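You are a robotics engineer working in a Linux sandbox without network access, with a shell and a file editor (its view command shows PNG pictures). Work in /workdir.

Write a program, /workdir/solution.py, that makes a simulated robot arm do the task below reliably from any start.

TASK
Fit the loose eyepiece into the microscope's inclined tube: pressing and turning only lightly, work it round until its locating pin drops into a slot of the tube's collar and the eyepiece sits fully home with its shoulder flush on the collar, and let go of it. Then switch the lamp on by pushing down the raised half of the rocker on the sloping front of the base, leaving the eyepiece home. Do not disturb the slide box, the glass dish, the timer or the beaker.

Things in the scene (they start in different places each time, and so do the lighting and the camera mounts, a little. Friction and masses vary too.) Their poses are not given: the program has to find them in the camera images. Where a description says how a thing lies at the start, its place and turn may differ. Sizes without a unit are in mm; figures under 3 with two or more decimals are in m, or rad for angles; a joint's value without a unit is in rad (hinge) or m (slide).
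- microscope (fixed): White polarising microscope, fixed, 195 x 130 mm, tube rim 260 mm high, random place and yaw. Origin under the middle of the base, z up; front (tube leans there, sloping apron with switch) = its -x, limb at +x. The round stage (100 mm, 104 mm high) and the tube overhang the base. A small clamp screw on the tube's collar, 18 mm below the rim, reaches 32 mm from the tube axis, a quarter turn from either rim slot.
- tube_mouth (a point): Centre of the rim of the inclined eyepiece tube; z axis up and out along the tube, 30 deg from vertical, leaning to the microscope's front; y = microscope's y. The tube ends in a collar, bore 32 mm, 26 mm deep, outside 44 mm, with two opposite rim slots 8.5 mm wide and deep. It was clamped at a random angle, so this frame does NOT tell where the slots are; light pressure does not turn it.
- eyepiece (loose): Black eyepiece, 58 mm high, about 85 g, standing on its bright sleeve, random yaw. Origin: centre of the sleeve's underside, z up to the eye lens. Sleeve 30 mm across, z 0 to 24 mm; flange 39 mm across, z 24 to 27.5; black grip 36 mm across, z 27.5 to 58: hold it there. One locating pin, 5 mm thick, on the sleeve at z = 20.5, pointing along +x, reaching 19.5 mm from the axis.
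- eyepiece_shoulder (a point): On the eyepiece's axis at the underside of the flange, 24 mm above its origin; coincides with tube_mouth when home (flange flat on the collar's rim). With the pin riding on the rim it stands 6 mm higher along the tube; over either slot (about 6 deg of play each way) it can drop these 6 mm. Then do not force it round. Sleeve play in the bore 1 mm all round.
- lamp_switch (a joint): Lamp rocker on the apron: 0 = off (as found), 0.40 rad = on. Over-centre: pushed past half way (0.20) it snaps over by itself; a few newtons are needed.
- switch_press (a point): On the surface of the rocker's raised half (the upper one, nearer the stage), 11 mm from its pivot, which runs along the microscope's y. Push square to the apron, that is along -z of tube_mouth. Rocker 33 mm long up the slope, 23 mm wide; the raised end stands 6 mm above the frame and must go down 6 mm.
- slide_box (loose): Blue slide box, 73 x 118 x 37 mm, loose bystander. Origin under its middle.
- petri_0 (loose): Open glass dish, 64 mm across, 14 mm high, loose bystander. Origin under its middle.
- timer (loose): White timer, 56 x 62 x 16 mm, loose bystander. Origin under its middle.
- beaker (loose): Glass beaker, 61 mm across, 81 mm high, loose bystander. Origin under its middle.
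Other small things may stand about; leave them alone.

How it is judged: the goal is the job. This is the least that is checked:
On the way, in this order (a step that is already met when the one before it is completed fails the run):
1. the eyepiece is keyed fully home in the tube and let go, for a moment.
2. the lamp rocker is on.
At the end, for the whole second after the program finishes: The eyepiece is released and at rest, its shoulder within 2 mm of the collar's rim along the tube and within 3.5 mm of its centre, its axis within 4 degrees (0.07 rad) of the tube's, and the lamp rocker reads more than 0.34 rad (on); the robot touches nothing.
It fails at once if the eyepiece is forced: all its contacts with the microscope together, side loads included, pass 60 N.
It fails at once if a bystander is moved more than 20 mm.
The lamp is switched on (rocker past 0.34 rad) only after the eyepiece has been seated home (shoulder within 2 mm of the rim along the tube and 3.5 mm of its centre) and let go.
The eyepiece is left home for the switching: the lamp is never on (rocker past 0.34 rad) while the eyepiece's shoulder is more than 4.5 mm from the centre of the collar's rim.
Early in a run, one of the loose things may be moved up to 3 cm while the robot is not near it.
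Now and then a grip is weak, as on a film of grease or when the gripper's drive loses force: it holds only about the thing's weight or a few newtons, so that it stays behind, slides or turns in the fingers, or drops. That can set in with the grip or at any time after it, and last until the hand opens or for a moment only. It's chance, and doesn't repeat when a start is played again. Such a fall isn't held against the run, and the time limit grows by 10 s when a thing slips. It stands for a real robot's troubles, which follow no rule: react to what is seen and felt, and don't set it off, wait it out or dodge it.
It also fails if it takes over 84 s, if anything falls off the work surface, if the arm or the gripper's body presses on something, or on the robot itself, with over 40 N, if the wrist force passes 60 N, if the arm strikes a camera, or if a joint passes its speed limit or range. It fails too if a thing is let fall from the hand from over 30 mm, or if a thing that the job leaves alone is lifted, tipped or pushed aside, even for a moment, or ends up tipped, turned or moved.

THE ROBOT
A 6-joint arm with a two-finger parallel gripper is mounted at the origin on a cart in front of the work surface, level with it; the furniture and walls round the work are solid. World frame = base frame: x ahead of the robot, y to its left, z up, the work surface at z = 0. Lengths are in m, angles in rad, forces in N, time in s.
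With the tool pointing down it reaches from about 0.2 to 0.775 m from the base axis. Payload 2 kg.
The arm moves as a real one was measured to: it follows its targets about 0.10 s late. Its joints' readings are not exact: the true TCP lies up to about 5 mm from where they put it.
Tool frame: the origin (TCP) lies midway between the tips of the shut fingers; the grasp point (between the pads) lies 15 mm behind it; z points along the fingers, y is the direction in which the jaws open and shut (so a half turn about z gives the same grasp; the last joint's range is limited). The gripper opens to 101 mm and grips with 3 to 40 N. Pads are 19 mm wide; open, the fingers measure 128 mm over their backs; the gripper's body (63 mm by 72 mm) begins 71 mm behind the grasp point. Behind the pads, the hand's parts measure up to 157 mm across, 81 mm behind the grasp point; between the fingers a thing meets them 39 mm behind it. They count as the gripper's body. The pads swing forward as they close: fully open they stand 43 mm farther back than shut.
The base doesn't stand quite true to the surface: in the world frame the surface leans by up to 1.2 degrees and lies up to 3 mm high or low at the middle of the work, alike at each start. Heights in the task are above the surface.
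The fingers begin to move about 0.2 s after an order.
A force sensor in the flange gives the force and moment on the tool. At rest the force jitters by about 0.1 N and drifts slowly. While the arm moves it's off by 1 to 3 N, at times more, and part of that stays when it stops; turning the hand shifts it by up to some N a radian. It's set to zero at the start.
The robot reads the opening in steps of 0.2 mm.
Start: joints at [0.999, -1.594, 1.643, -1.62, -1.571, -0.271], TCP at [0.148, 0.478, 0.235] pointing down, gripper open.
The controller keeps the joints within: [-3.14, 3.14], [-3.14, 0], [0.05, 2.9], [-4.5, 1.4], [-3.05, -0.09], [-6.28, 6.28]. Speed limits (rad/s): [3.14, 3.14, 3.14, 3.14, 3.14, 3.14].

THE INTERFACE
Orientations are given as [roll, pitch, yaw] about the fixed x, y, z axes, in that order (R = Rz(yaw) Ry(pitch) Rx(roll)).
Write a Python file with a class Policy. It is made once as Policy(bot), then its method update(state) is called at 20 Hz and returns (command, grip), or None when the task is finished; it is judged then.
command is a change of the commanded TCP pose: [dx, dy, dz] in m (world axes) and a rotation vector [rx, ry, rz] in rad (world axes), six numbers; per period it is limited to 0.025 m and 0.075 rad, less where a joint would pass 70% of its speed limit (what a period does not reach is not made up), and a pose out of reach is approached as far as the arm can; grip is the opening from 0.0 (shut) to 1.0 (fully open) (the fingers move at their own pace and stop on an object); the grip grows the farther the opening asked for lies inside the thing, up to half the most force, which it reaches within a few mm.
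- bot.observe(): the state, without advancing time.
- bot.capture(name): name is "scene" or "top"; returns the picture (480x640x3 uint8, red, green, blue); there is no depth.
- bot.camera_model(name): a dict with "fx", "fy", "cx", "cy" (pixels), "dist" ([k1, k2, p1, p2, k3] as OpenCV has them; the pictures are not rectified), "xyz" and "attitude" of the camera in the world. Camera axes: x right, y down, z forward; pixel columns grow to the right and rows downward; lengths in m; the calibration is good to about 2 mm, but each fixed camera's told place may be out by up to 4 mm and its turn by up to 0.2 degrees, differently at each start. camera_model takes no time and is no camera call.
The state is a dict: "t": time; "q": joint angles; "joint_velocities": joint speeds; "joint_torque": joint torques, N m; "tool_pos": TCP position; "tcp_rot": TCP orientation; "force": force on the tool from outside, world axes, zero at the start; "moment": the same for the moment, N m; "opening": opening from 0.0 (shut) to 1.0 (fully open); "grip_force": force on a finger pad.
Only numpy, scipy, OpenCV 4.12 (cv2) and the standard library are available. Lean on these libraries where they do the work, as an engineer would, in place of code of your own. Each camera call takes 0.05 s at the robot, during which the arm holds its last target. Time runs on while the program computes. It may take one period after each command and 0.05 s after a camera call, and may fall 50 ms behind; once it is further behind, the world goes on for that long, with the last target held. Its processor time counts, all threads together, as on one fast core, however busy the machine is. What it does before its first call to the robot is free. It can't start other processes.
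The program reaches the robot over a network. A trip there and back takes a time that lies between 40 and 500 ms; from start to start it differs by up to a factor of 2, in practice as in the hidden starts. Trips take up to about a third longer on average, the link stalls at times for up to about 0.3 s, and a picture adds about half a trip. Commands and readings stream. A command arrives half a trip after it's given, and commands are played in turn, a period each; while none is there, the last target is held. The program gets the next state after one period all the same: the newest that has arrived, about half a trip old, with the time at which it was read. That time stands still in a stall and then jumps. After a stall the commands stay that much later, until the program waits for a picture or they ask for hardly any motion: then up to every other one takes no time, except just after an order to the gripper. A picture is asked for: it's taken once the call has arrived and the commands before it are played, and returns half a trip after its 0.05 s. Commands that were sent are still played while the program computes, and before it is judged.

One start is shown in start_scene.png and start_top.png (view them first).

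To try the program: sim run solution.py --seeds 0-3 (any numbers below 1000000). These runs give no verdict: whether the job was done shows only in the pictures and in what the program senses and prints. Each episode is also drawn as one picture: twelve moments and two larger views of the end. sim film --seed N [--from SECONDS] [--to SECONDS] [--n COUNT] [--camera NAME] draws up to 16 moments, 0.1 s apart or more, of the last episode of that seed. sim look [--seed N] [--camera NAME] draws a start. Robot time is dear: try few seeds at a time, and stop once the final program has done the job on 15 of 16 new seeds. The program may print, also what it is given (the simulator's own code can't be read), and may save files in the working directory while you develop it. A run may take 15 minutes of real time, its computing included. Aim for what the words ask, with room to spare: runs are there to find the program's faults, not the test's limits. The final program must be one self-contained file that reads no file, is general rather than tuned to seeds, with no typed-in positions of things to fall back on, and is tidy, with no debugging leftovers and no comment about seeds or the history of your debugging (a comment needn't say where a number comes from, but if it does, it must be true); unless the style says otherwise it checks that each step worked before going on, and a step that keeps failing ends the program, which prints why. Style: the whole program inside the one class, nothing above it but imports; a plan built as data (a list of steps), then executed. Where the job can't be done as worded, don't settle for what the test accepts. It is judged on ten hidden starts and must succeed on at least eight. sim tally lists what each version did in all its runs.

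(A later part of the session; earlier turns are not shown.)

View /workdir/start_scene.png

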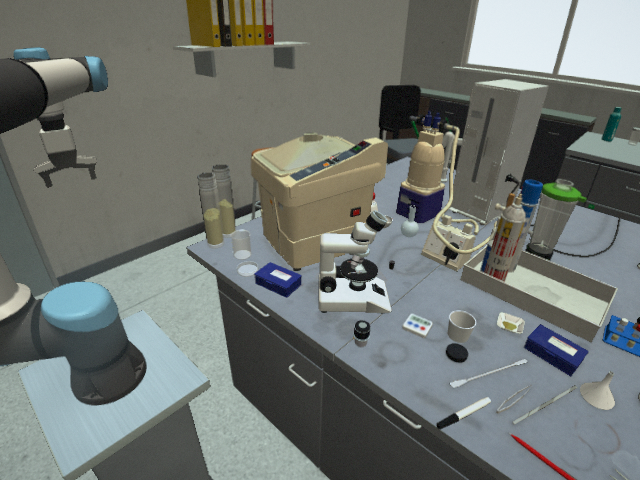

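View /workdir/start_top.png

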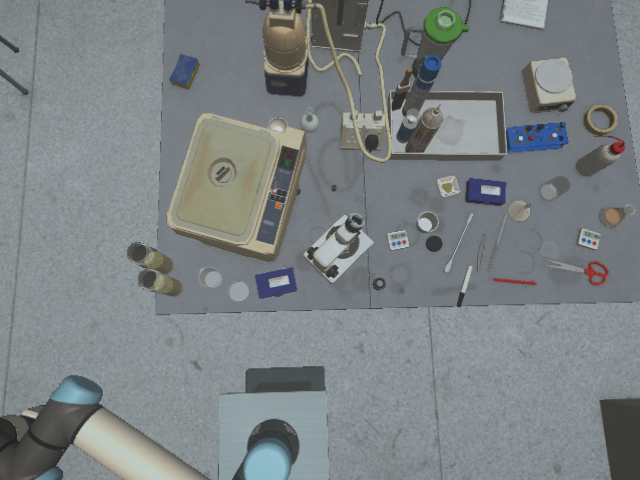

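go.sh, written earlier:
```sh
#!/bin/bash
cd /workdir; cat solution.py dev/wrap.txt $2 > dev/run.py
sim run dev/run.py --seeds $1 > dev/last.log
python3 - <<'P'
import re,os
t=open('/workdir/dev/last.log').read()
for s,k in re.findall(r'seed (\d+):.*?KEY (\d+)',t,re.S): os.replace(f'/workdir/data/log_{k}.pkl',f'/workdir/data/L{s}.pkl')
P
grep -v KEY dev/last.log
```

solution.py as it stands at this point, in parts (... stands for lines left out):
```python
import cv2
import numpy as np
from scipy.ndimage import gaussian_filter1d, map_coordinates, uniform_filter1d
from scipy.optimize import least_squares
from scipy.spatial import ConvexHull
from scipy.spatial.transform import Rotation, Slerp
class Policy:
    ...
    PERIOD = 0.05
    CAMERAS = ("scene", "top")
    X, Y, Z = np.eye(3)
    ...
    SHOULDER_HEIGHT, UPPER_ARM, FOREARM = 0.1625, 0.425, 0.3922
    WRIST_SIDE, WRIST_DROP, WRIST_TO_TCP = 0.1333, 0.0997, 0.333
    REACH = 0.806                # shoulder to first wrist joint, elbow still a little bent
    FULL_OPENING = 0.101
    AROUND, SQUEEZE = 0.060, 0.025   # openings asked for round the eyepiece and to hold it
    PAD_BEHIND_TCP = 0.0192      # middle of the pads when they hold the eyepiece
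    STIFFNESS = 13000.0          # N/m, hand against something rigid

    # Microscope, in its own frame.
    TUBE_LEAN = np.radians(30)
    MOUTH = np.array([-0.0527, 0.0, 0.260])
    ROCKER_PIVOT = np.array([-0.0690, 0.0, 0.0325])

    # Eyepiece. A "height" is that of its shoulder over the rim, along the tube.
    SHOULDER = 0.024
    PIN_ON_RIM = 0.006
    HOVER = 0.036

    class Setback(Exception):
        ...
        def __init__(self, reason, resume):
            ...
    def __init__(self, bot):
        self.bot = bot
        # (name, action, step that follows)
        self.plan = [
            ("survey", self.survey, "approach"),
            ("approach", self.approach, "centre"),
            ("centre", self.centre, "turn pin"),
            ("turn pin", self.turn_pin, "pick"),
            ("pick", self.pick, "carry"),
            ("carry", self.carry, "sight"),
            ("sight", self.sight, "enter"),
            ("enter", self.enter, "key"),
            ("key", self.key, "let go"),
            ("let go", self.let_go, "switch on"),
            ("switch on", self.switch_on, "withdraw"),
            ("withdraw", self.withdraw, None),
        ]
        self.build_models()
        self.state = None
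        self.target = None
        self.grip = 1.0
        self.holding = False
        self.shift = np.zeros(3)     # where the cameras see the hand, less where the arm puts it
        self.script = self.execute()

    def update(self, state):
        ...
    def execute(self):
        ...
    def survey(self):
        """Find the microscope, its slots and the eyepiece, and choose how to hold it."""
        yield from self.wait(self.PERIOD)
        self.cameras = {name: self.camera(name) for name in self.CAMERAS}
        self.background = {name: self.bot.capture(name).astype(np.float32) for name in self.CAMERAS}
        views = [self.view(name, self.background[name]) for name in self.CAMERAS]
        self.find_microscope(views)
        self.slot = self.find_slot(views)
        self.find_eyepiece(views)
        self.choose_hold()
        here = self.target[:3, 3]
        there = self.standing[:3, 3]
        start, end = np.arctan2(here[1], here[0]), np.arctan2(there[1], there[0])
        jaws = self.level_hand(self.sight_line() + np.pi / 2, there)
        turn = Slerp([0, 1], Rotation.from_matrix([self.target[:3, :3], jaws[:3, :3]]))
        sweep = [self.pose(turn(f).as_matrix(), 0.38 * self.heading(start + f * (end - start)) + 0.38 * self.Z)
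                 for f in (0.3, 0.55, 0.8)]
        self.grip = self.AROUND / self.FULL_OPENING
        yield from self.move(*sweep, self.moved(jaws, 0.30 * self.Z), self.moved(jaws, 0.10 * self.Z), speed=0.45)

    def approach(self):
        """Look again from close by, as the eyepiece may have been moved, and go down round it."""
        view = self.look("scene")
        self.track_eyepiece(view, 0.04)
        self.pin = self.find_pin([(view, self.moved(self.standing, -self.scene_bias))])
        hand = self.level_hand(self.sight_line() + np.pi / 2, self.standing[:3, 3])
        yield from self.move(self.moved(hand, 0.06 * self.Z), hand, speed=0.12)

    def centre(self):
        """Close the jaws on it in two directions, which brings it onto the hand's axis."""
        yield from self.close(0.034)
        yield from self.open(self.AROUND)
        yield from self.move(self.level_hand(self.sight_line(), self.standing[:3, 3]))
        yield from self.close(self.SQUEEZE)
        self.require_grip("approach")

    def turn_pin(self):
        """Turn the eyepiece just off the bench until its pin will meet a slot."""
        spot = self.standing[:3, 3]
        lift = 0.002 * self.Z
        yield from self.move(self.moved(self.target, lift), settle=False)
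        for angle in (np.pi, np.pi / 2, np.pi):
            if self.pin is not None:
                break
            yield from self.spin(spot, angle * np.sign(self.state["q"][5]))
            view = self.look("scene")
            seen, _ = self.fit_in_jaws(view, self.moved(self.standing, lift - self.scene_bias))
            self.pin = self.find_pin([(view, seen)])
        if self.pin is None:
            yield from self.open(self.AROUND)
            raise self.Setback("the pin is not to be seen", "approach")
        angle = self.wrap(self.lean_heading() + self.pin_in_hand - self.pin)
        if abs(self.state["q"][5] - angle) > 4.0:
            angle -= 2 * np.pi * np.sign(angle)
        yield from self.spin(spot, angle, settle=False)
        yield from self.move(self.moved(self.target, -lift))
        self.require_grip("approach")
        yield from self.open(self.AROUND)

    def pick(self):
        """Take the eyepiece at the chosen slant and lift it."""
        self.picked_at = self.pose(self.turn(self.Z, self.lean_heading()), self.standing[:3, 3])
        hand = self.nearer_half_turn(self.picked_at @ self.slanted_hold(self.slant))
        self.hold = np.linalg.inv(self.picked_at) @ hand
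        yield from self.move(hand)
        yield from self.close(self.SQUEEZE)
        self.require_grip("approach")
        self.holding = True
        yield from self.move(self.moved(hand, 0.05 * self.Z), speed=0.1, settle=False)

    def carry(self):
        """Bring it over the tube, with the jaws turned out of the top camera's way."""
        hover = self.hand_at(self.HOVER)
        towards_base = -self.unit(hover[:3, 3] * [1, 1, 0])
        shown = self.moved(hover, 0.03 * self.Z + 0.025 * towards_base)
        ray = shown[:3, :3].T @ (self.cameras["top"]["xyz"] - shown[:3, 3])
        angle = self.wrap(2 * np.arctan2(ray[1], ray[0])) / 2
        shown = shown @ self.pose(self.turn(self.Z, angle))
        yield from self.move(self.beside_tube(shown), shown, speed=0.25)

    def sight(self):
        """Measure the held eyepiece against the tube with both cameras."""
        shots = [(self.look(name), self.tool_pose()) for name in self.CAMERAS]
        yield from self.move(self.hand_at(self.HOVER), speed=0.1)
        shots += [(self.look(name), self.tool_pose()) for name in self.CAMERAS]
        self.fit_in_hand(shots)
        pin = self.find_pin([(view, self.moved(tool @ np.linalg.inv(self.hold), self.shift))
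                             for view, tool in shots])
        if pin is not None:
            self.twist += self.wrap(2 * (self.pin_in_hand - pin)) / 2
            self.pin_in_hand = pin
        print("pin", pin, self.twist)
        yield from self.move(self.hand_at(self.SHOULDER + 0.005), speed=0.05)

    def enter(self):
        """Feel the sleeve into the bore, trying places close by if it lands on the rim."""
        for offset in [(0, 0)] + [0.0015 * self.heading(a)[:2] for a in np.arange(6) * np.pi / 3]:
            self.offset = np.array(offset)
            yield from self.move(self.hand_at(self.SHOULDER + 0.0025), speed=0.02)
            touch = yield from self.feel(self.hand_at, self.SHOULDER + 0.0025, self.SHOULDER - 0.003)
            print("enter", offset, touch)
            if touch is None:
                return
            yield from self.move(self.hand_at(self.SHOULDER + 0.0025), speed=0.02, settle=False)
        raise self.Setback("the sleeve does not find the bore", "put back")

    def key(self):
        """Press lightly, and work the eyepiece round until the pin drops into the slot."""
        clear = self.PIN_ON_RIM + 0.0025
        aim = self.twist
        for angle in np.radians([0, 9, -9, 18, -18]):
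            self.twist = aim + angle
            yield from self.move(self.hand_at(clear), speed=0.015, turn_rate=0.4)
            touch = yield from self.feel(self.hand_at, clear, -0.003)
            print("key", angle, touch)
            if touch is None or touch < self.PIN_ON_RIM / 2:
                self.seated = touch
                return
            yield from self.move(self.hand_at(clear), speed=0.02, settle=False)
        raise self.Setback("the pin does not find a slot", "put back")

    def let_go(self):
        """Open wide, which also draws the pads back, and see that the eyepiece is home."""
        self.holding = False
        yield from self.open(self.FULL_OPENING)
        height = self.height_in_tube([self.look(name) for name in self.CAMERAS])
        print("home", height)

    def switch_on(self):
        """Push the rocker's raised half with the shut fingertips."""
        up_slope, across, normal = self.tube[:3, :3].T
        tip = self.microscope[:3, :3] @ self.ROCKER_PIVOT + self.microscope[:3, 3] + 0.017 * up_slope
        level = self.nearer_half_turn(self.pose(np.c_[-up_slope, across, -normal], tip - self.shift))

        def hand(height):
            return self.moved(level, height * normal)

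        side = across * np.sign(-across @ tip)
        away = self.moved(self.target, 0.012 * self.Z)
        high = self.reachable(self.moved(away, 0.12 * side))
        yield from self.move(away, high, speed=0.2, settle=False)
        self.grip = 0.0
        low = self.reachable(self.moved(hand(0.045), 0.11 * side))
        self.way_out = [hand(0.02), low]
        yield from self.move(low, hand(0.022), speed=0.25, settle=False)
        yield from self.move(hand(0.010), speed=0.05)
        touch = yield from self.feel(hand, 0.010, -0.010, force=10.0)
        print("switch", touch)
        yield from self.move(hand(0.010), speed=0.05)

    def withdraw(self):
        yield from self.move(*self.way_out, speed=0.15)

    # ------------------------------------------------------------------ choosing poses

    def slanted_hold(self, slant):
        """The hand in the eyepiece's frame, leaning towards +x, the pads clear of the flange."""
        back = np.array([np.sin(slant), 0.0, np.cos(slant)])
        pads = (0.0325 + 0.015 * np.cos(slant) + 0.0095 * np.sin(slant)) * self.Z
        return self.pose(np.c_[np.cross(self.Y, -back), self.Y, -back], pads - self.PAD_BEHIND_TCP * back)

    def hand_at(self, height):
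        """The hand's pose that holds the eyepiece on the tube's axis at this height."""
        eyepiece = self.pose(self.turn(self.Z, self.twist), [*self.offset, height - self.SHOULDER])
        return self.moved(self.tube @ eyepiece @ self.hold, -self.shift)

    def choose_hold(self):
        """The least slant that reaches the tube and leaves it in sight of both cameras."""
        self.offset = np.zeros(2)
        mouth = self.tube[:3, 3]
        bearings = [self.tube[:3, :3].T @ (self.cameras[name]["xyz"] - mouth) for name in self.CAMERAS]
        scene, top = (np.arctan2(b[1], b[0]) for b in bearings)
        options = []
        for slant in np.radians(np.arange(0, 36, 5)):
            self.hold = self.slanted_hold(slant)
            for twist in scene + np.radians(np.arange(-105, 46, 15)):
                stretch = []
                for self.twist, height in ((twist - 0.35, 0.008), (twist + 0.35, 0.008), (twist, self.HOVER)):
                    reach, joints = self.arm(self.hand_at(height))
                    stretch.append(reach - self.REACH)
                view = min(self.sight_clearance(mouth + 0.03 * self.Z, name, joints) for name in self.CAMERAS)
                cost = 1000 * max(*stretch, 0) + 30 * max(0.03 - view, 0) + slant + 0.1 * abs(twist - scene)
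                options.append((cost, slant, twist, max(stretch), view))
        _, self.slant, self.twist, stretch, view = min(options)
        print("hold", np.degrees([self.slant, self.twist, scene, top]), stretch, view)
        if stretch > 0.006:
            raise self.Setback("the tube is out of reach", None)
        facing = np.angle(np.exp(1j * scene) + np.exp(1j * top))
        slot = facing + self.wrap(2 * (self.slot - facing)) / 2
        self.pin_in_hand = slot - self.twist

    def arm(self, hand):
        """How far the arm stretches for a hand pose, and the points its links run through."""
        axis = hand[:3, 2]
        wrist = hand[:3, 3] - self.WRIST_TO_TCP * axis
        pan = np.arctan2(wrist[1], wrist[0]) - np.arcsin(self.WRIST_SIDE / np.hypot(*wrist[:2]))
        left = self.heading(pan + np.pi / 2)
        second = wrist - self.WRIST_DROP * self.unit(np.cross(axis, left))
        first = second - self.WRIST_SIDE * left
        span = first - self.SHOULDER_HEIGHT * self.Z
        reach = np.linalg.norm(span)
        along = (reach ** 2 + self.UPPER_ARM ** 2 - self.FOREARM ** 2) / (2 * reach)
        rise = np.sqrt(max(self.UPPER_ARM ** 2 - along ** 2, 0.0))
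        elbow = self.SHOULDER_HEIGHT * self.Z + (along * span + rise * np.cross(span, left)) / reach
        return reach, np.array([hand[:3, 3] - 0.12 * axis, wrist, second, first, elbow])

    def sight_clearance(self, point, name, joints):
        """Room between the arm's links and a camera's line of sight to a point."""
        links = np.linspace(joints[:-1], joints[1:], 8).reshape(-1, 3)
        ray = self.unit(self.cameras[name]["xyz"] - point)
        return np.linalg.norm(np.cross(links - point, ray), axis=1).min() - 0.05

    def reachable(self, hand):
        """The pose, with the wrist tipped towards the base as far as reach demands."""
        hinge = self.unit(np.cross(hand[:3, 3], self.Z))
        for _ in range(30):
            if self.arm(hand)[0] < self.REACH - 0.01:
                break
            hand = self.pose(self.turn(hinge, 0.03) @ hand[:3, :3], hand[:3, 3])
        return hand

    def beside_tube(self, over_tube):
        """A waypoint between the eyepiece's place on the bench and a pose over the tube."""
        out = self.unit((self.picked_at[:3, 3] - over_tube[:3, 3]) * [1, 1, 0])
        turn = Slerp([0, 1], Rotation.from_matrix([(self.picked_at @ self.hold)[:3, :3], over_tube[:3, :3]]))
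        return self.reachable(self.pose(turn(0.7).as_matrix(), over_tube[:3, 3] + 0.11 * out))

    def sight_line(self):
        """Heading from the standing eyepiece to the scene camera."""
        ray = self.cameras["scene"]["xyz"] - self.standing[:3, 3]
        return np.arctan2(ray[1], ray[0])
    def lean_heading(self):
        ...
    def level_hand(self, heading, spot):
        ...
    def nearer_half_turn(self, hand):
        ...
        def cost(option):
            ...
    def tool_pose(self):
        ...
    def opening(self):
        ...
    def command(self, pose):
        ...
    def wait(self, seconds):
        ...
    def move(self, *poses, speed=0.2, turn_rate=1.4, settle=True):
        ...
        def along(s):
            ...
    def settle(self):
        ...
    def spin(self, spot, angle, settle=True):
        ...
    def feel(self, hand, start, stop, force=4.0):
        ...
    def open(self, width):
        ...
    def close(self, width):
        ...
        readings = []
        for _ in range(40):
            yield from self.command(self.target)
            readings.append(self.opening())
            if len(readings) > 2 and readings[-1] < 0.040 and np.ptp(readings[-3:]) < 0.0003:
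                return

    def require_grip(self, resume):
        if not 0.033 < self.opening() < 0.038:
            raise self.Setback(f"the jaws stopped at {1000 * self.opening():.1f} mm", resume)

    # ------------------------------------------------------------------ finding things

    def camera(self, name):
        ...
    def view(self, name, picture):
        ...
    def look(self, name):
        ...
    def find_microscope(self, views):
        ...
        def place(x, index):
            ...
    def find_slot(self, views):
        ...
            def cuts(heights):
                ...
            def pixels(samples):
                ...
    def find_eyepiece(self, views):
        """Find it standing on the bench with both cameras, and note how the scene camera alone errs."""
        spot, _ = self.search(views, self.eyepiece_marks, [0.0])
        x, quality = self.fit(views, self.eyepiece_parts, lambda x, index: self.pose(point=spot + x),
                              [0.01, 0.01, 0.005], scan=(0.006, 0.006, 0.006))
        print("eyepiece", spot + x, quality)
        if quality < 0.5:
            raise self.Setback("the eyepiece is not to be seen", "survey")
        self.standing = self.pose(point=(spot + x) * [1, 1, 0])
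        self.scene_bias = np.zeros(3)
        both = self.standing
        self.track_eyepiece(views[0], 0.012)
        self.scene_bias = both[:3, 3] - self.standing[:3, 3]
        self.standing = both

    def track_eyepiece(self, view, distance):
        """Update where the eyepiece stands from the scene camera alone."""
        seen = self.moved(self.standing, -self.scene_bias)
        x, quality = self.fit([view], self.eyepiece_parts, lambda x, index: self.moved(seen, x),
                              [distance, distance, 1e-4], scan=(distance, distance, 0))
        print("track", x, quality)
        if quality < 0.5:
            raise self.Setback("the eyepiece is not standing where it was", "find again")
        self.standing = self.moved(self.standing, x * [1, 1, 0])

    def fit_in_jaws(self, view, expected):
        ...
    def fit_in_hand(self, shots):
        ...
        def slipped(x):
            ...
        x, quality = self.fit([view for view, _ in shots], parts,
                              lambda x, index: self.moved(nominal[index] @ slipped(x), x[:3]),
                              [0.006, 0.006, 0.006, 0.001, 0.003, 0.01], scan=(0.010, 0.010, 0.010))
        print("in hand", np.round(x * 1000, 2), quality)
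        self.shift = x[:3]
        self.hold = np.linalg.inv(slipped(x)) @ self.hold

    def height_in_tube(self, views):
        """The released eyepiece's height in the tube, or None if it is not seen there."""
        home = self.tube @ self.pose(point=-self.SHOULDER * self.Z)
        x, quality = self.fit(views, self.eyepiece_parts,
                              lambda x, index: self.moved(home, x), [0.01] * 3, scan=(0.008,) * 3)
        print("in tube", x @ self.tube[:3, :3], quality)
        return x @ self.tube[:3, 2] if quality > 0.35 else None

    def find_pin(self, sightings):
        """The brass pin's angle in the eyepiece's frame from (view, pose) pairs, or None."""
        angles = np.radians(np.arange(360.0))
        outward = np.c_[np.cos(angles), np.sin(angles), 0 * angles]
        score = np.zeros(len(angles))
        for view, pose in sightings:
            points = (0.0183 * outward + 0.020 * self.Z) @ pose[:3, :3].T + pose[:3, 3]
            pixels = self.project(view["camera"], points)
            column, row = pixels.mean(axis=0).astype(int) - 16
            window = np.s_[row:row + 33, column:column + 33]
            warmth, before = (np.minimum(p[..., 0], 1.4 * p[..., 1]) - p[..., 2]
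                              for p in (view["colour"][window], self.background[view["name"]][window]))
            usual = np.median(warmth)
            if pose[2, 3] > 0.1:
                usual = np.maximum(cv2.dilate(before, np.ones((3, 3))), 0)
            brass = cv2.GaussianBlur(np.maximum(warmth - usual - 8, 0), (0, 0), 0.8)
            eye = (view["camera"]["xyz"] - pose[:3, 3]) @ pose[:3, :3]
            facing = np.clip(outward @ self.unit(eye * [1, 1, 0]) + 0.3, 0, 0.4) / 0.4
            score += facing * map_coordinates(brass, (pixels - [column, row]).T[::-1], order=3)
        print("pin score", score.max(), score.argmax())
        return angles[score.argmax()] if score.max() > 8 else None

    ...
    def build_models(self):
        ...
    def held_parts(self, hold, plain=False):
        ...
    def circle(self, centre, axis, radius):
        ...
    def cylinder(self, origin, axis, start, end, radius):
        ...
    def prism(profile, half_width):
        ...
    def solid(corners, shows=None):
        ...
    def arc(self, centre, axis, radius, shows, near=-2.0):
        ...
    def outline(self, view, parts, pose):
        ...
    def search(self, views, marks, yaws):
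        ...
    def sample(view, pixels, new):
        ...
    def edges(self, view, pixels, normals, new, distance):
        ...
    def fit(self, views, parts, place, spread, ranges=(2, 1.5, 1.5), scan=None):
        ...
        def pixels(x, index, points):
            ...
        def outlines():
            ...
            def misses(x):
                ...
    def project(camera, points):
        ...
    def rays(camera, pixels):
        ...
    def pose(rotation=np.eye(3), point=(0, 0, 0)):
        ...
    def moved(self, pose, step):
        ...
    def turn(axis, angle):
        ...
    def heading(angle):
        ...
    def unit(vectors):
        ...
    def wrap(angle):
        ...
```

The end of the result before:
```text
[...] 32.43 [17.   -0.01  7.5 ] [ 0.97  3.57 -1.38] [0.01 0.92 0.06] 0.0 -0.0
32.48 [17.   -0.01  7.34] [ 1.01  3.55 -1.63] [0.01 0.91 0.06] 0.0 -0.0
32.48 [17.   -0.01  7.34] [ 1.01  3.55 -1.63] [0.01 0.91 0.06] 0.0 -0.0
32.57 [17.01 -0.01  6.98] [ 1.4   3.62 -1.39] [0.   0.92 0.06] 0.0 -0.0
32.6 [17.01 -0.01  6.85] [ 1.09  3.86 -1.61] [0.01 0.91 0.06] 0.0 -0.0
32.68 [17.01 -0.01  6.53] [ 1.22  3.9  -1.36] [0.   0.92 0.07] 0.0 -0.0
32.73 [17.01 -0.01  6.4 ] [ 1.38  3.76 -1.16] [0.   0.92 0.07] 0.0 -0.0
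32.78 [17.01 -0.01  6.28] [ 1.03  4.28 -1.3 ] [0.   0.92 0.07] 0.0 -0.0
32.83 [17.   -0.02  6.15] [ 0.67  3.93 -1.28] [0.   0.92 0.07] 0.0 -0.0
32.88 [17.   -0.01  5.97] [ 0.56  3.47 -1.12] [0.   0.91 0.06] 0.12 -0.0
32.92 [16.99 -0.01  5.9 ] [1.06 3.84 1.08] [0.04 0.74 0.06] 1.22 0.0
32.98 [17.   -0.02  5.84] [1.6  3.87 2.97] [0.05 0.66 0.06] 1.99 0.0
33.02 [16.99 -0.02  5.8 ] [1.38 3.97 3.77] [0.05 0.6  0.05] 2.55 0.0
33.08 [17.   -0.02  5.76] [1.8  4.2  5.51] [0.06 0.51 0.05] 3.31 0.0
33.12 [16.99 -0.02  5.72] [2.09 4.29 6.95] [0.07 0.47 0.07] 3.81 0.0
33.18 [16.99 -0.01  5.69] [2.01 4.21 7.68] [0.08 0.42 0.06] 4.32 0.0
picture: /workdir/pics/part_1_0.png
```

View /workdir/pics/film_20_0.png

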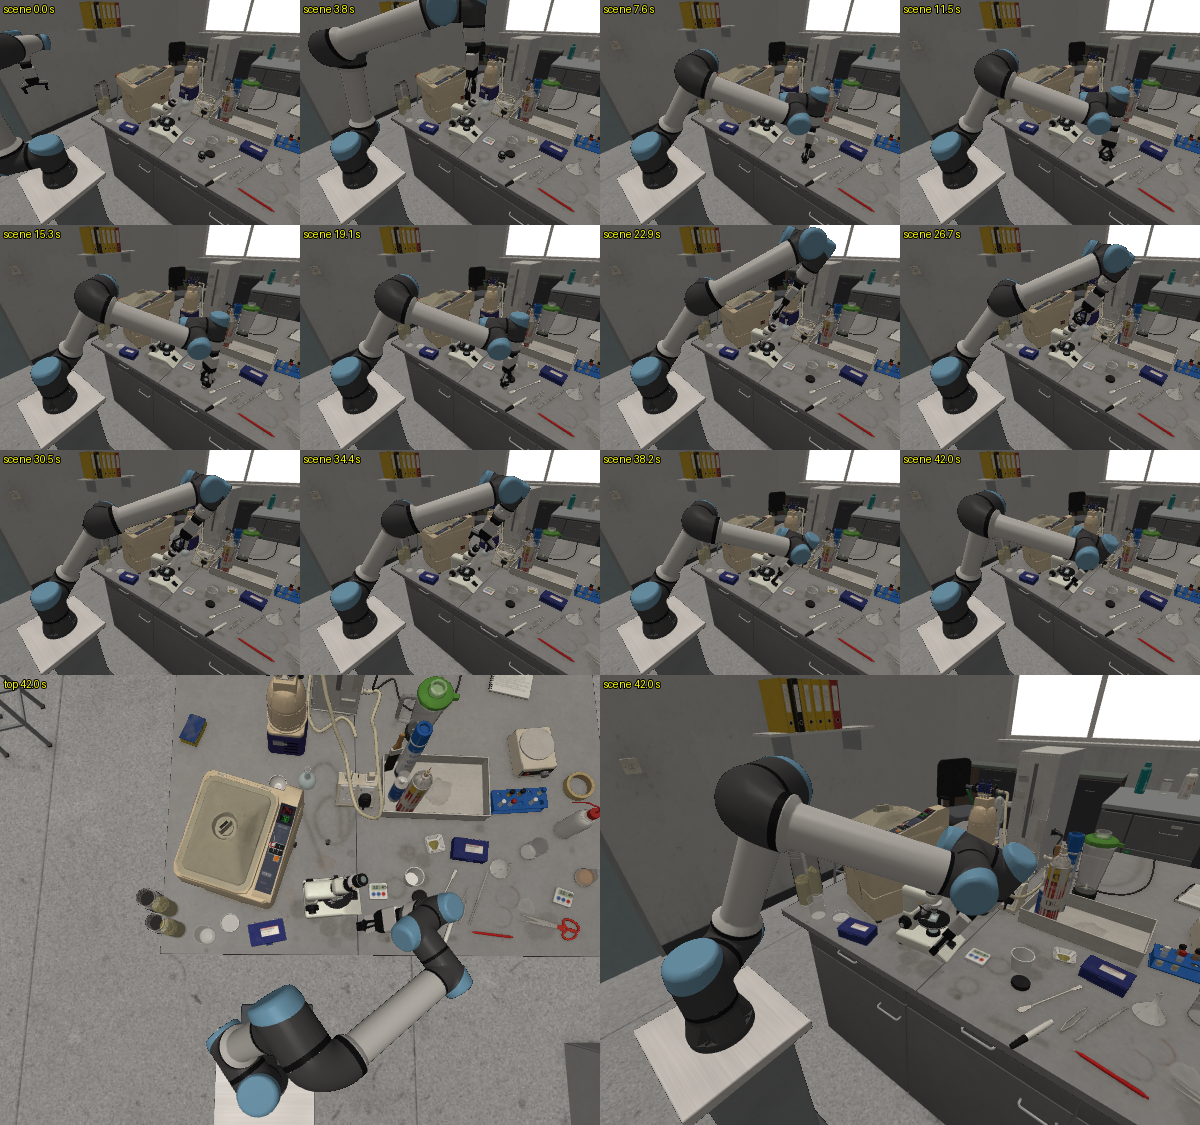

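```bash
cd /workdir; python3 - <<'E'
t=open('solution.py').read()
def rep(a,b,new):
    global t
    i=t.index(a);j=t.index(b,i);t=t[:i]+new+t[j:]
t=t.replace('''            ("withdraw", self.withdraw, None),
''','''            ("withdraw", self.withdraw, None),
            # Only after a setback:
            ("back out", self.back_out, "carry"),
            ("grip again", self.grip_again, "key"),
            ("put back", self.put_back, "find again"),
            ("find again", self.find_again, "approach"),
''')
t=t.replace("ROCKER_PIVOT = np.array([-0.0690, 0.0, 0.0325])","ROCKER_PIVOT = np.array([-0.0720, 0.0, 0.0377])   # level with the top of its frame")
rep("        here = self.target[:3, 3]","    def approach",'''        yield from self.swing_to_eyepiece()

''')
t=t.replace('self.require_grip("approach")','self.require_grip()')
t=t.replace('''            yield from self.open(self.AROUND)
            raise self.Setback("the pin is not to be seen", "approach")''','''            raise self.Setback("the pin is not to be seen", "find again")''')
t=t.replace("def require_grip(self, resume)","def require_grip(self)").replace('''mm", resume)''','''mm", "find again")''')
t=t.replace('''        yield from self.move(self.beside_tube(shown), shown, speed=0.25)
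''','''        way = [self.beside_tube(shown)] if self.target[2, 3] < 0.2 else []
        yield from self.move(*way, shown, speed=0.25)
''')
rep("        print(\"pin\", pin","    # ------------------------------------------------------------------ choosing",'''        print("pin", pin, self.twist)
        if not self.in_reach(self.HOVER):
            raise self.Setback("the eyepiece has turned too far in the fingers", "put back")

    def enter(self):
        """Feel the sleeve into the bore, trying places close by if it lands on the rim."""
        clear = self.SHOULDER + 0.004
        for offset in [np.zeros(2)] + [0.0015 * self.heading(a)[:2] for a in np.arange(6) * np.pi / 3]:
            self.offset = offset
            yield from self.move(self.hand_at(clear), speed=0.03, turn_rate=0.6)
            height, stopped = yield from self.feel(self.hand_at, clear, self.PIN_ON_RIM + 0.004)
            print("enter", offset, height, stopped)
            if not stopped:
                return
            if height < self.SHOULDER - 0.004:
                raise self.Setback("the sleeve sticks in the bore", "back out")
            clear = height + 0.0015
            yield from self.move(self.hand_at(clear), speed=0.02, settle=False)
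        raise self.Setback("the sleeve does not find the bore", "back out")

    def key(self):
        """Press lightly, and work the eyepiece round until the pin drops into the slot."""
        clear = self.PIN_ON_RIM + 0.003
        aim = self.twist
        for angle in np.radians([0, 9, -9, 18, -18, 27, -27, 36, -36]):
            self.twist = aim + angle
            if not self.in_reach(clear):
                continue
            yield from self.move(self.hand_at(clear), speed=0.015, turn_rate=0.4)
            felt, stopped = yield from self.feel(self.hand_at, clear, -0.003)
            seen = self.height_in_tube(self.held_parts(self.hold, plain=True))
            print("key", angle, felt, stopped, seen)
            if seen is None:
                raise self.Setback("the eyepiece is not in the tube", "back out")
            if seen < self.PIN_ON_RIM / 2:
                return
            if not stopped or seen - felt > 0.003:
                raise self.Setback("the eyepiece slides in the fingers", "grip again")
            clear = felt + 0.0015
            yield from self.move(self.hand_at(clear), speed=0.02, settle=False)
        self.twist = aim
        raise self.Setback("the pin does not find a slot", "back out")

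    def let_go(self):
        """Open wide, which also draws the pads back, and see that the eyepiece is home."""
        self.holding = False
        yield from self.open(self.FULL_OPENING)
        height = self.height_in_tube(self.eyepiece_parts)
        if height is None:
            raise self.Setback("the eyepiece has left the tube", "find again")
        if height > self.PIN_ON_RIM / 2:
            raise self.Setback("the eyepiece is not home", "grip again")

    def switch_on(self):
        """Push the rocker's raised half with the shut fingertips, and feel that it stays down."""
        up_slope, across, normal = self.tube[:3, :3].T
        pivot = self.microscope[:3, :3] @ self.ROCKER_PIVOT + self.microscope[:3, 3] - self.shift
        level = self.nearer_half_turn(self.pose(np.c_[-up_slope, across, -normal], pivot))
        side = across * np.sign(-across @ pivot)
        away = self.moved(self.target, 0.012 * self.Z)
        yield from self.move(away, self.reachable(self.moved(away, 0.12 * side)), settle=False)
        self.grip = 0.0
        over = self.moved(level, 0.017 * up_slope + 0.018 * normal)
        beside = self.reachable(self.moved(over, 0.025 * normal + 0.11 * side))
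        self.way_out = [over, beside]
        yield from self.move(beside, over, speed=0.25, settle=False)
        for along in (0.017, 0.013, 0.021):
            def hand(height):
                return self.moved(level, along * up_slope + height * normal)

            yield from self.move(hand(0.013), speed=0.04)
            raised, _ = yield from self.feel(hand, 0.013, -0.006, on_pad=True)
            pressed, _ = yield from self.feel(hand, raised, -0.008, force=7.0)
            yield from self.move(hand(pressed + 0.007), speed=0.04)
            stays, _ = yield from self.feel(hand, pressed + 0.007, pressed, on_pad=True)
            yield from self.move(hand(0.013), speed=0.04, settle=False)
            print("switch", raised, pressed, stays)
            if raised - stays > 0.004:
                return
        raise self.Setback("the rocker does not stay down", None)

    def withdraw(self):
        """Take the hand clear, and see that the eyepiece is still home."""
        yield from self.move(*self.way_out, speed=0.15)
        height = self.height_in_tube(self.eyepiece_parts)
        self.look("scene")
        if height is None or height > self.PIN_ON_RIM / 2:
            raise self.Setback("the eyepiece is no longer seen to be home", None)

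    def back_out(self):
        """Draw the eyepiece out along the tube, to measure it afresh."""
        yield from self.move(self.hand_at(self.HOVER), speed=0.03, turn_rate=0.3, settle=False)
        self.offset = np.zeros(2)

    def grip_again(self):
        """Let the eyepiece rest in the tube and take a fresh grip on it."""
        self.holding = False
        yield from self.open(self.AROUND)
        self.hold = self.picked_hold
        yield from self.move(self.hand_at(self.PIN_ON_RIM), speed=0.03)
        yield from self.close(self.SQUEEZE)
        self.require_grip()
        self.holding = True

    def put_back(self):
        """Stand the eyepiece where it was picked up."""
        def hand(height):
            return self.moved(self.picked_at @ self.hold, height * self.Z)

        away = self.beside_tube(self.moved(self.target, 0.02 * self.Z))
        yield from self.move(away, hand(0.06), speed=0.25, settle=False)
        yield from self.move(hand(0.008), speed=0.08)
        yield from self.feel(hand, 0.008, -0.008)
        self.holding = False

    def find_again(self):
        """Look for an eyepiece that got away: under the hand first, then on the whole bench."""
        yield from self.open(self.AROUND)
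        if self.target[2, 3] < 0.2:
            hand = self.level_hand(self.sight_line() + np.pi / 2, self.standing[:3, 3])
            yield from self.move(self.moved(self.target, 0.04 * self.Z), self.moved(hand, 0.10 * self.Z))
            if self.track_eyepiece(self.look("scene"), 0.03):
                return
        yield from self.move(self.reachable(self.pose(self.target[:3, :3], [*self.target[:2, 3], 0.38])),
                             self.level_hand(np.pi / 2, [0.30, 0.15, 0.35]), speed=0.4)
        views = [self.look(name) for name in self.CAMERAS]
        raise self.Setback("lost", None)

    def swing_to_eyepiece(self):
        """Swing round the base, high above the bench, to a place over the eyepiece."""
        here, there = self.target[:3, 3], self.standing[:3, 3]
        start, end = np.arctan2(here[1], here[0]), np.arctan2(there[1], there[0])
        hand = self.level_hand(self.sight_line() + np.pi / 2, there)
        turn = Slerp([0, 1], Rotation.from_matrix([self.target[:3, :3], hand[:3, :3]]))
        arc = [self.pose(turn(f).as_matrix(), 0.38 * self.heading(start + f * (end - start)) + 0.38 * self.Z)
               for f in (0.3, 0.55, 0.8)]
        self.grip = self.AROUND / self.FULL_OPENING
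        yield from self.move(*arc, self.moved(hand, 0.30 * self.Z), self.moved(hand, 0.10 * self.Z), speed=0.45)

''')
t=t.replace('''        self.track_eyepiece(view, 0.04)
''','''        if not self.track_eyepiece(view, 0.04):
            raise self.Setback("the eyepiece is not standing where it was", "find again")
''')
t=t.replace('''        if quality < 0.5:
            raise self.Setback("the eyepiece is not standing where it was", "find again")
        self.standing = self.moved(self.standing, x * [1, 1, 0])
''','''        if quality < 0.65:
            return False
        self.standing = self.moved(self.standing, x * [1, 1, 0])
        return True
''')
t=t.replace("self.hold = np.linalg.inv(self.picked_at) @ hand","self.hold = self.picked_hold = np.linalg.inv(self.picked_at) @ hand")
t=t.replace('''    def choose_hold''','''    def in_reach(self, height):
        return self.arm(self.hand_at(height))[0] < self.REACH + 0.008

    def choose_hold''')
rep("    def feel(","    def open(",'''    def feel(self, hand, start, stop, force=4.0, on_pad=False):
        """Creep from hand(start) down to hand(stop), or until something pushes back.

        The command never leads the last position read by much, so however late the readings
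        are, the force stays small. Returns how far it got and whether it was stopped.
        """
        origin = hand(0.0)[:3, 3]
        axis = hand(1.0)[:3, 3] - origin
        rest = []
        for _ in range(3):
            yield from self.command(self.target)
            rest.append(self.state["force"] @ axis)
        height = start
        while True:
            push = self.state["force"] @ axis - np.mean(rest)
            reached = (self.state["tool_pos"] - origin) @ axis
            if push > force or height < reached - 0.003 or (on_pad and self.state["grip_force"] > 0.1):
                return reached, True
            if reached < stop:
                return reached, False
            lead = 0.0009 + max(push, 0) / self.STIFFNESS
            height = min(height - 0.00001, max(height - 0.0002, reached - lead))
            yield from self.command(hand(height))

''')
rep("    def height_in_tube","    def find_pin",'''    def height_in_tube(self, parts):
        """The eyepiece's height in the tube as both cameras see it now, or None if it is not there."""
        views = [self.look(name) for name in self.CAMERAS]
        near = self.tube @ self.pose(point=(0.003 - self.SHOULDER) * self.Z)
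        x, quality = self.fit(views, parts, lambda x, index: self.moved(near, x), [0.01] * 3, scan=(0.006,) * 3)
        *aside, height = x @ self.tube[:3, :3] + 0.003 * self.Z
        print("in tube", np.round(1000*np.r_[aside, height],2), quality)
        return height if quality > 0.35 and np.hypot(*aside) < 0.005 and height < 0.012 else None

''')
open('solution.py','w').write(t)
E
cat > dev/cal.txt <<'E'
    def key(s):
        out=[]
        for ax in (0,1):
            r=[]
            for sg in (1,-1):
                d=s.tube[:3,ax]*sg; b=s.hand_at(.011)
                yield from s.move(b,speed=.01)
                h,st=yield from s.feel(lambda h:s.moved(b,-h*-d),0.0,-.004,force=2.5); r.append(round(h*sg*1000,2))
            out.append(r)
        print('PROBE',out,'centre',np.mean(out,1))
        yield from s.move(s.hand_at(.011),speed=.01)
        yield from super().key()
E
cat dev/cal.txt > dev/cal2.txt; cat >> dev/cal2.txt <<'E'
    def feel(s,hand,start,stop,force=4.0,on_pad=False):
        if on_pad and not hasattr(s,'did'):
            s.did=1; o=[]
            for a,b in [(a,0) for a in(-21,-15,-9,-5,0,4,7,10,13)]+[(0,b) for b in(-18,-14,14,18)]:
                hh=lambda h:s.moved(hand(h),s.tube[:3,:3]@[a/1000,b/1000,0])
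                yield from s.move(hh(.0105),speed=.03)
                h,_=yield from super().feel(hh,.0105,-.004,on_pad=True); o.append((a+17,b,round(h*1000,1)))
                yield from s.move(hh(.0105),speed=.05,settle=False); print(o[-1],s.state['t'])
                if s.state['t']>74: break
            yield from s.move(hand(start),speed=.03)
        return (yield from super().feel(hand,start,stop,force,on_pad))
E
dev/go.sh 0-3 dev/cal.txt | grep -v -E '^    (microscope|eyepiece|track|pin score|jaws)'; dev/go.sh 4 dev/cal2.txt | grep -v -E '^    (microscope|eyepiece|track|pin score|jaws)'
```

```text
seed 0: ran (58.53 s, 1.6 s of it while the program computed)
  peaks (forces smoothed over 0.04 s; joint_speed as a share of its limit): {'wrist_N': 13.8, 'joint_speed': 0.49}
  printed:
    hold [ 0.         98.07516936 98.07516936 17.17120752] -0.005109747966167588 0.04672237733830381
    in hand [-0.67 -7.05  2.03  1.24  0.79 26.5 ] 0.8426966292134831
    pin 5.567600313861911 1.6580627893946134
    enter [0. 0.] 0.009864392309621689 False
    PROBE [[np.float64(-1.89), np.float64(0.55)], [np.float64(-1.55), np.float64(1.23)]] centre [-0.67 -0.16]
    in tube [ 1.13 -0.2   2.15] 0.5294117647058824
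    key 0.0 0.002413946686470068 True 0.0021475252499847794
    in tube [-1.44 -1.23 -0.14] 0.7974683544303798
    switch 0.00881424014398206 0.002363866562851017 0.0026253301331085064
    in tube [-4.64 -1.19 -4.37] 0.5949367088607594
    56.6 s: eyepiece home, lamp on
    survey@0.0 approach@5.7 centre@7.3 turn pin@11.4 pick@16.7 carry@20.5 sight@23.2 enter@25.4 key@33.6 let go@42.3 switch on@43.6 withdraw@55.2 withdraw@56.6
seed 1: ran (50.99 s, 0.61 s of it while the program computed)
  peaks (forces smoothed over 0.04 s; joint_speed as a share of its limit): {'wrist_N': 11.95, 'joint_speed': 0.57}
  printed:
    hold [15.         50.14242776 65.14242776  9.374837  ] -0.0083339763584237 0.03616744571332875
    in hand [ 4.65 -2.59 -1.71 -0.94  1.28  1.51] 0.8097826086956522
    pin 4.869468613064179 0.8639379797371933
    enter [0. 0.] 0.009580700270026821 False
    PROBE [[np.float64(-2.08), np.float64(0.59)], [np.float64(-1.1), np.float64(1.54)]] centre [-0.745  0.22 ]
    in tube [-0.42 -0.63  0.68] 0.8
    key 0.0 0.0015185670893606202 True 0.000676848380806091
    in tube [-2.25  0.1   0.76] 0.9054054054054054
    switch 0.008270215323813184 0.0018039045529013263 0.0021267077985371555
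    in tube [-2.13  0.31  0.77] 0.697986577181208
    49.1 s: eyepiece home, lamp on
    survey@0.0 approach@4.0 centre@5.5 turn pin@9.5 pick@14.3 carry@17.2 sight@19.3 enter@20.9 key@27.0 let go@35.1 switch on@36.3 withdraw@47.9 withdraw@49.1
seed 2: ran (57.09 s, 0.57 s of it while the program computed)
  peaks (forces smoothed over 0.04 s; joint_speed as a share of its limit): {'wrist_N': 13.27, 'joint_speed': 0.55}
  printed:
    hold [ 0.         95.27691429 95.27691429 15.40583824] -0.020614371876163662 0.04533430853598505
    in hand [-0.34 -1.   -0.77  0.56 -0.05  2.78] 0.8870056497175142
    pin 4.956735075663896 1.6406094968746694
    enter [0. 0.] 0.009876425851733203 False
    PROBE [[np.float64(-1.79), np.float64(0.82)], [np.float64(-1.93), np.float64(0.84)]] centre [-0.485 -0.545]
    in tube [1.07 1.15 1.47] 0.6060606060606061
    key 0.0 0.0012198326237029913 True 0.0014709486145112857
    in tube [-1.52 -0.34  0.37] 0.821656050955414
    switch 0.008915235642786835 0.002521257668638503 0.002762174832971436
    in tube [-8.82 -2.18 -8.46] 0.6050955414012739
    55.0 s, withdraw: the eyepiece is no longer seen to be home
    Giving up at 'withdraw': the eyepiece is no longer seen to be home
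    survey@0.0 approach@4.5 centre@6.2 turn pin@10.6 pick@15.6 carry@18.5 sight@20.8 enter@23.0 key@30.3 let go@40.1 switch on@41.6 withdraw@53.7 withdraw@55.0
seed 3: ran (78.48 s, 0.5 s of it while the program computed)
  peaks (forces smoothed over 0.04 s; joint_speed as a share of its limit): {'wrist_N': 10.97, 'joint_speed': 0.54}
  printed:
    hold [10.         75.5901578  75.5901578   8.61644774] -0.007946503132139737 0.04505201973825189
    in hand [ 3.18 -1.77 -1.47 -0.17  0.2   0.48] 0.8579234972677595
    pin 0.4886921905584123 1.3962634015954636
    enter [0. 0.] 0.009982600225246932 False
    PROBE [[np.float64(-1.78), np.float64(0.75)], [np.float64(-1.81), np.float64(1.2)]] centre [-0.515 -0.305]
    in tube [-1.09  6.18  3.14] 0.6060606060606061
    key 0.0 0.0011522386873795087 True None
    35.4 s, key: the eyepiece is not in the tube
    in hand [ 3.28 -1.77 -1.49 -0.05  0.03 -1.16] 0.8571428571428571
    pin 0.4886921905584123 1.3962634015954636
    enter [0. 0.] 0.00988299921494181 False
    PROBE [[np.float64(-1.72), np.float64(0.65)], [np.float64(-2.02), np.float64(0.92)]] centre [-0.535 -0.55 ]
    in tube [-1.93  5.44  2.6 ] 0.48484848484848486
    key 0.0 0.0011952849449317162 True None
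    55.6 s, key: the eyepiece is not in the tube
    in hand [ 3.16 -1.76 -1.4   0.01 -0.06 -1.28] 0.8406593406593407
    pin 0.4886921905584123 1.3962634015954636
    enter [0. 0.] 0.009323133639172657 False
    PROBE [[np.float64(-1.76), np.float64(0.8)], [np.float64(-1.75), np.float64(1.22)]] centre [-0.48  -0.265]
    in tube [-1.    6.    3.15] 0.5757575757575758
    key 0.0 0.001179213038658427 True None
    76.7 s, key: the eyepiece is not in the tube
    Giving up at 'key': the eyepiece is not in the tube
    survey@0.0 approach@4.0 centre@5.6 turn pin@9.7 pick@12.7 carry@15.8 sight@18.4 enter@20.3 key@26.5 back out@35.4 carry@37.0 sight@38.9 enter@40.9 key@47.1 back out@55.6 carry@57.3 sight@59.0 enter@61.0 key@67.7 key@76.7
seed 0 drawn, picture: /workdir/pics/film_24_0.png
seed 1 drawn, picture: /workdir/pics/film_24_1.png
seed 2 drawn, picture: /workdir/pics/film_24_2.png
seed 3 drawn, picture: /workdir/pics/film_24_3.png
4 run
seed 4: ran (79.55 s, 0.45 s of it while the program computed)
  peaks (forces smoothed over 0.04 s; joint_speed as a share of its limit): {'wrist_N': 10.56, 'joint_speed': 0.53}
  printed:
    hold [ 5.         94.6635908  94.6635908  18.84631572] -0.01537019942760931 0.04402610222786113
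    14.8 s, pick: the eyepiece slipped out of the fingers
    in hand [-2.39 -3.74 -0.26 -0.09  0.32 20.69] 0.9142857142857143
    pin 5.044001538263612 1.5795229730548688
    enter [0. 0.] 0.009993055270105897 False
    PROBE [[np.float64(-1.64), np.float64(1.0)], [np.float64(-1.46), np.float64(1.32)]] centre [-0.32 -0.07]
    in tube [-0.39  4.45  6.72] 0.6451612903225806
    key 0.0 0.002576964585266597 True 0.006719725102919553
    49.1 s, key: the eyepiece slides in the fingers
    PROBE [[np.float64(-1.74), np.float64(1.24)], [np.float64(-4.09), np.float64(4.01)]] centre [-0.25 -0.04]
    in tube [-0.11  2.82  5.17] 0.6774193548387096
    key 0.0 -0.0004614349389595421 True 0.005167890872945717
    64.5 s, key: the eyepiece slides in the fingers
    PROBE [[np.float64(-1.88), np.float64(0.73)], [np.float64(-1.16), np.float64(1.66)]] centre [-0.575  0.25 ]
    in tube [0.15 3.43 5.39] 0.6774193548387096
    key 0.0 0.006186377828937218 True 0.005388681326460464
    in tube [-0.04  5.93  7.02] 0.5483870967741935
    key 0.15707963267948966 0.006220054235648965 True None
    77.8 s, key: the eyepiece is not in the tube
    Giving up at 'key': the eyepiece is not in the tube
    survey@0.0 approach@4.2 centre@5.8 turn pin@10.0 pick@11.9 find again@14.8 approach@17.7 centre@19.6 turn pin@23.7 pick@25.4 carry@28.1 sight@30.4 enter@32.4 key@40.1 grip again@49.1 key@51.5 grip again@64.5 key@67.0 key@77.8
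seed 4 drawn, picture: /workdir/pics/film_25_4.png
1 run
```

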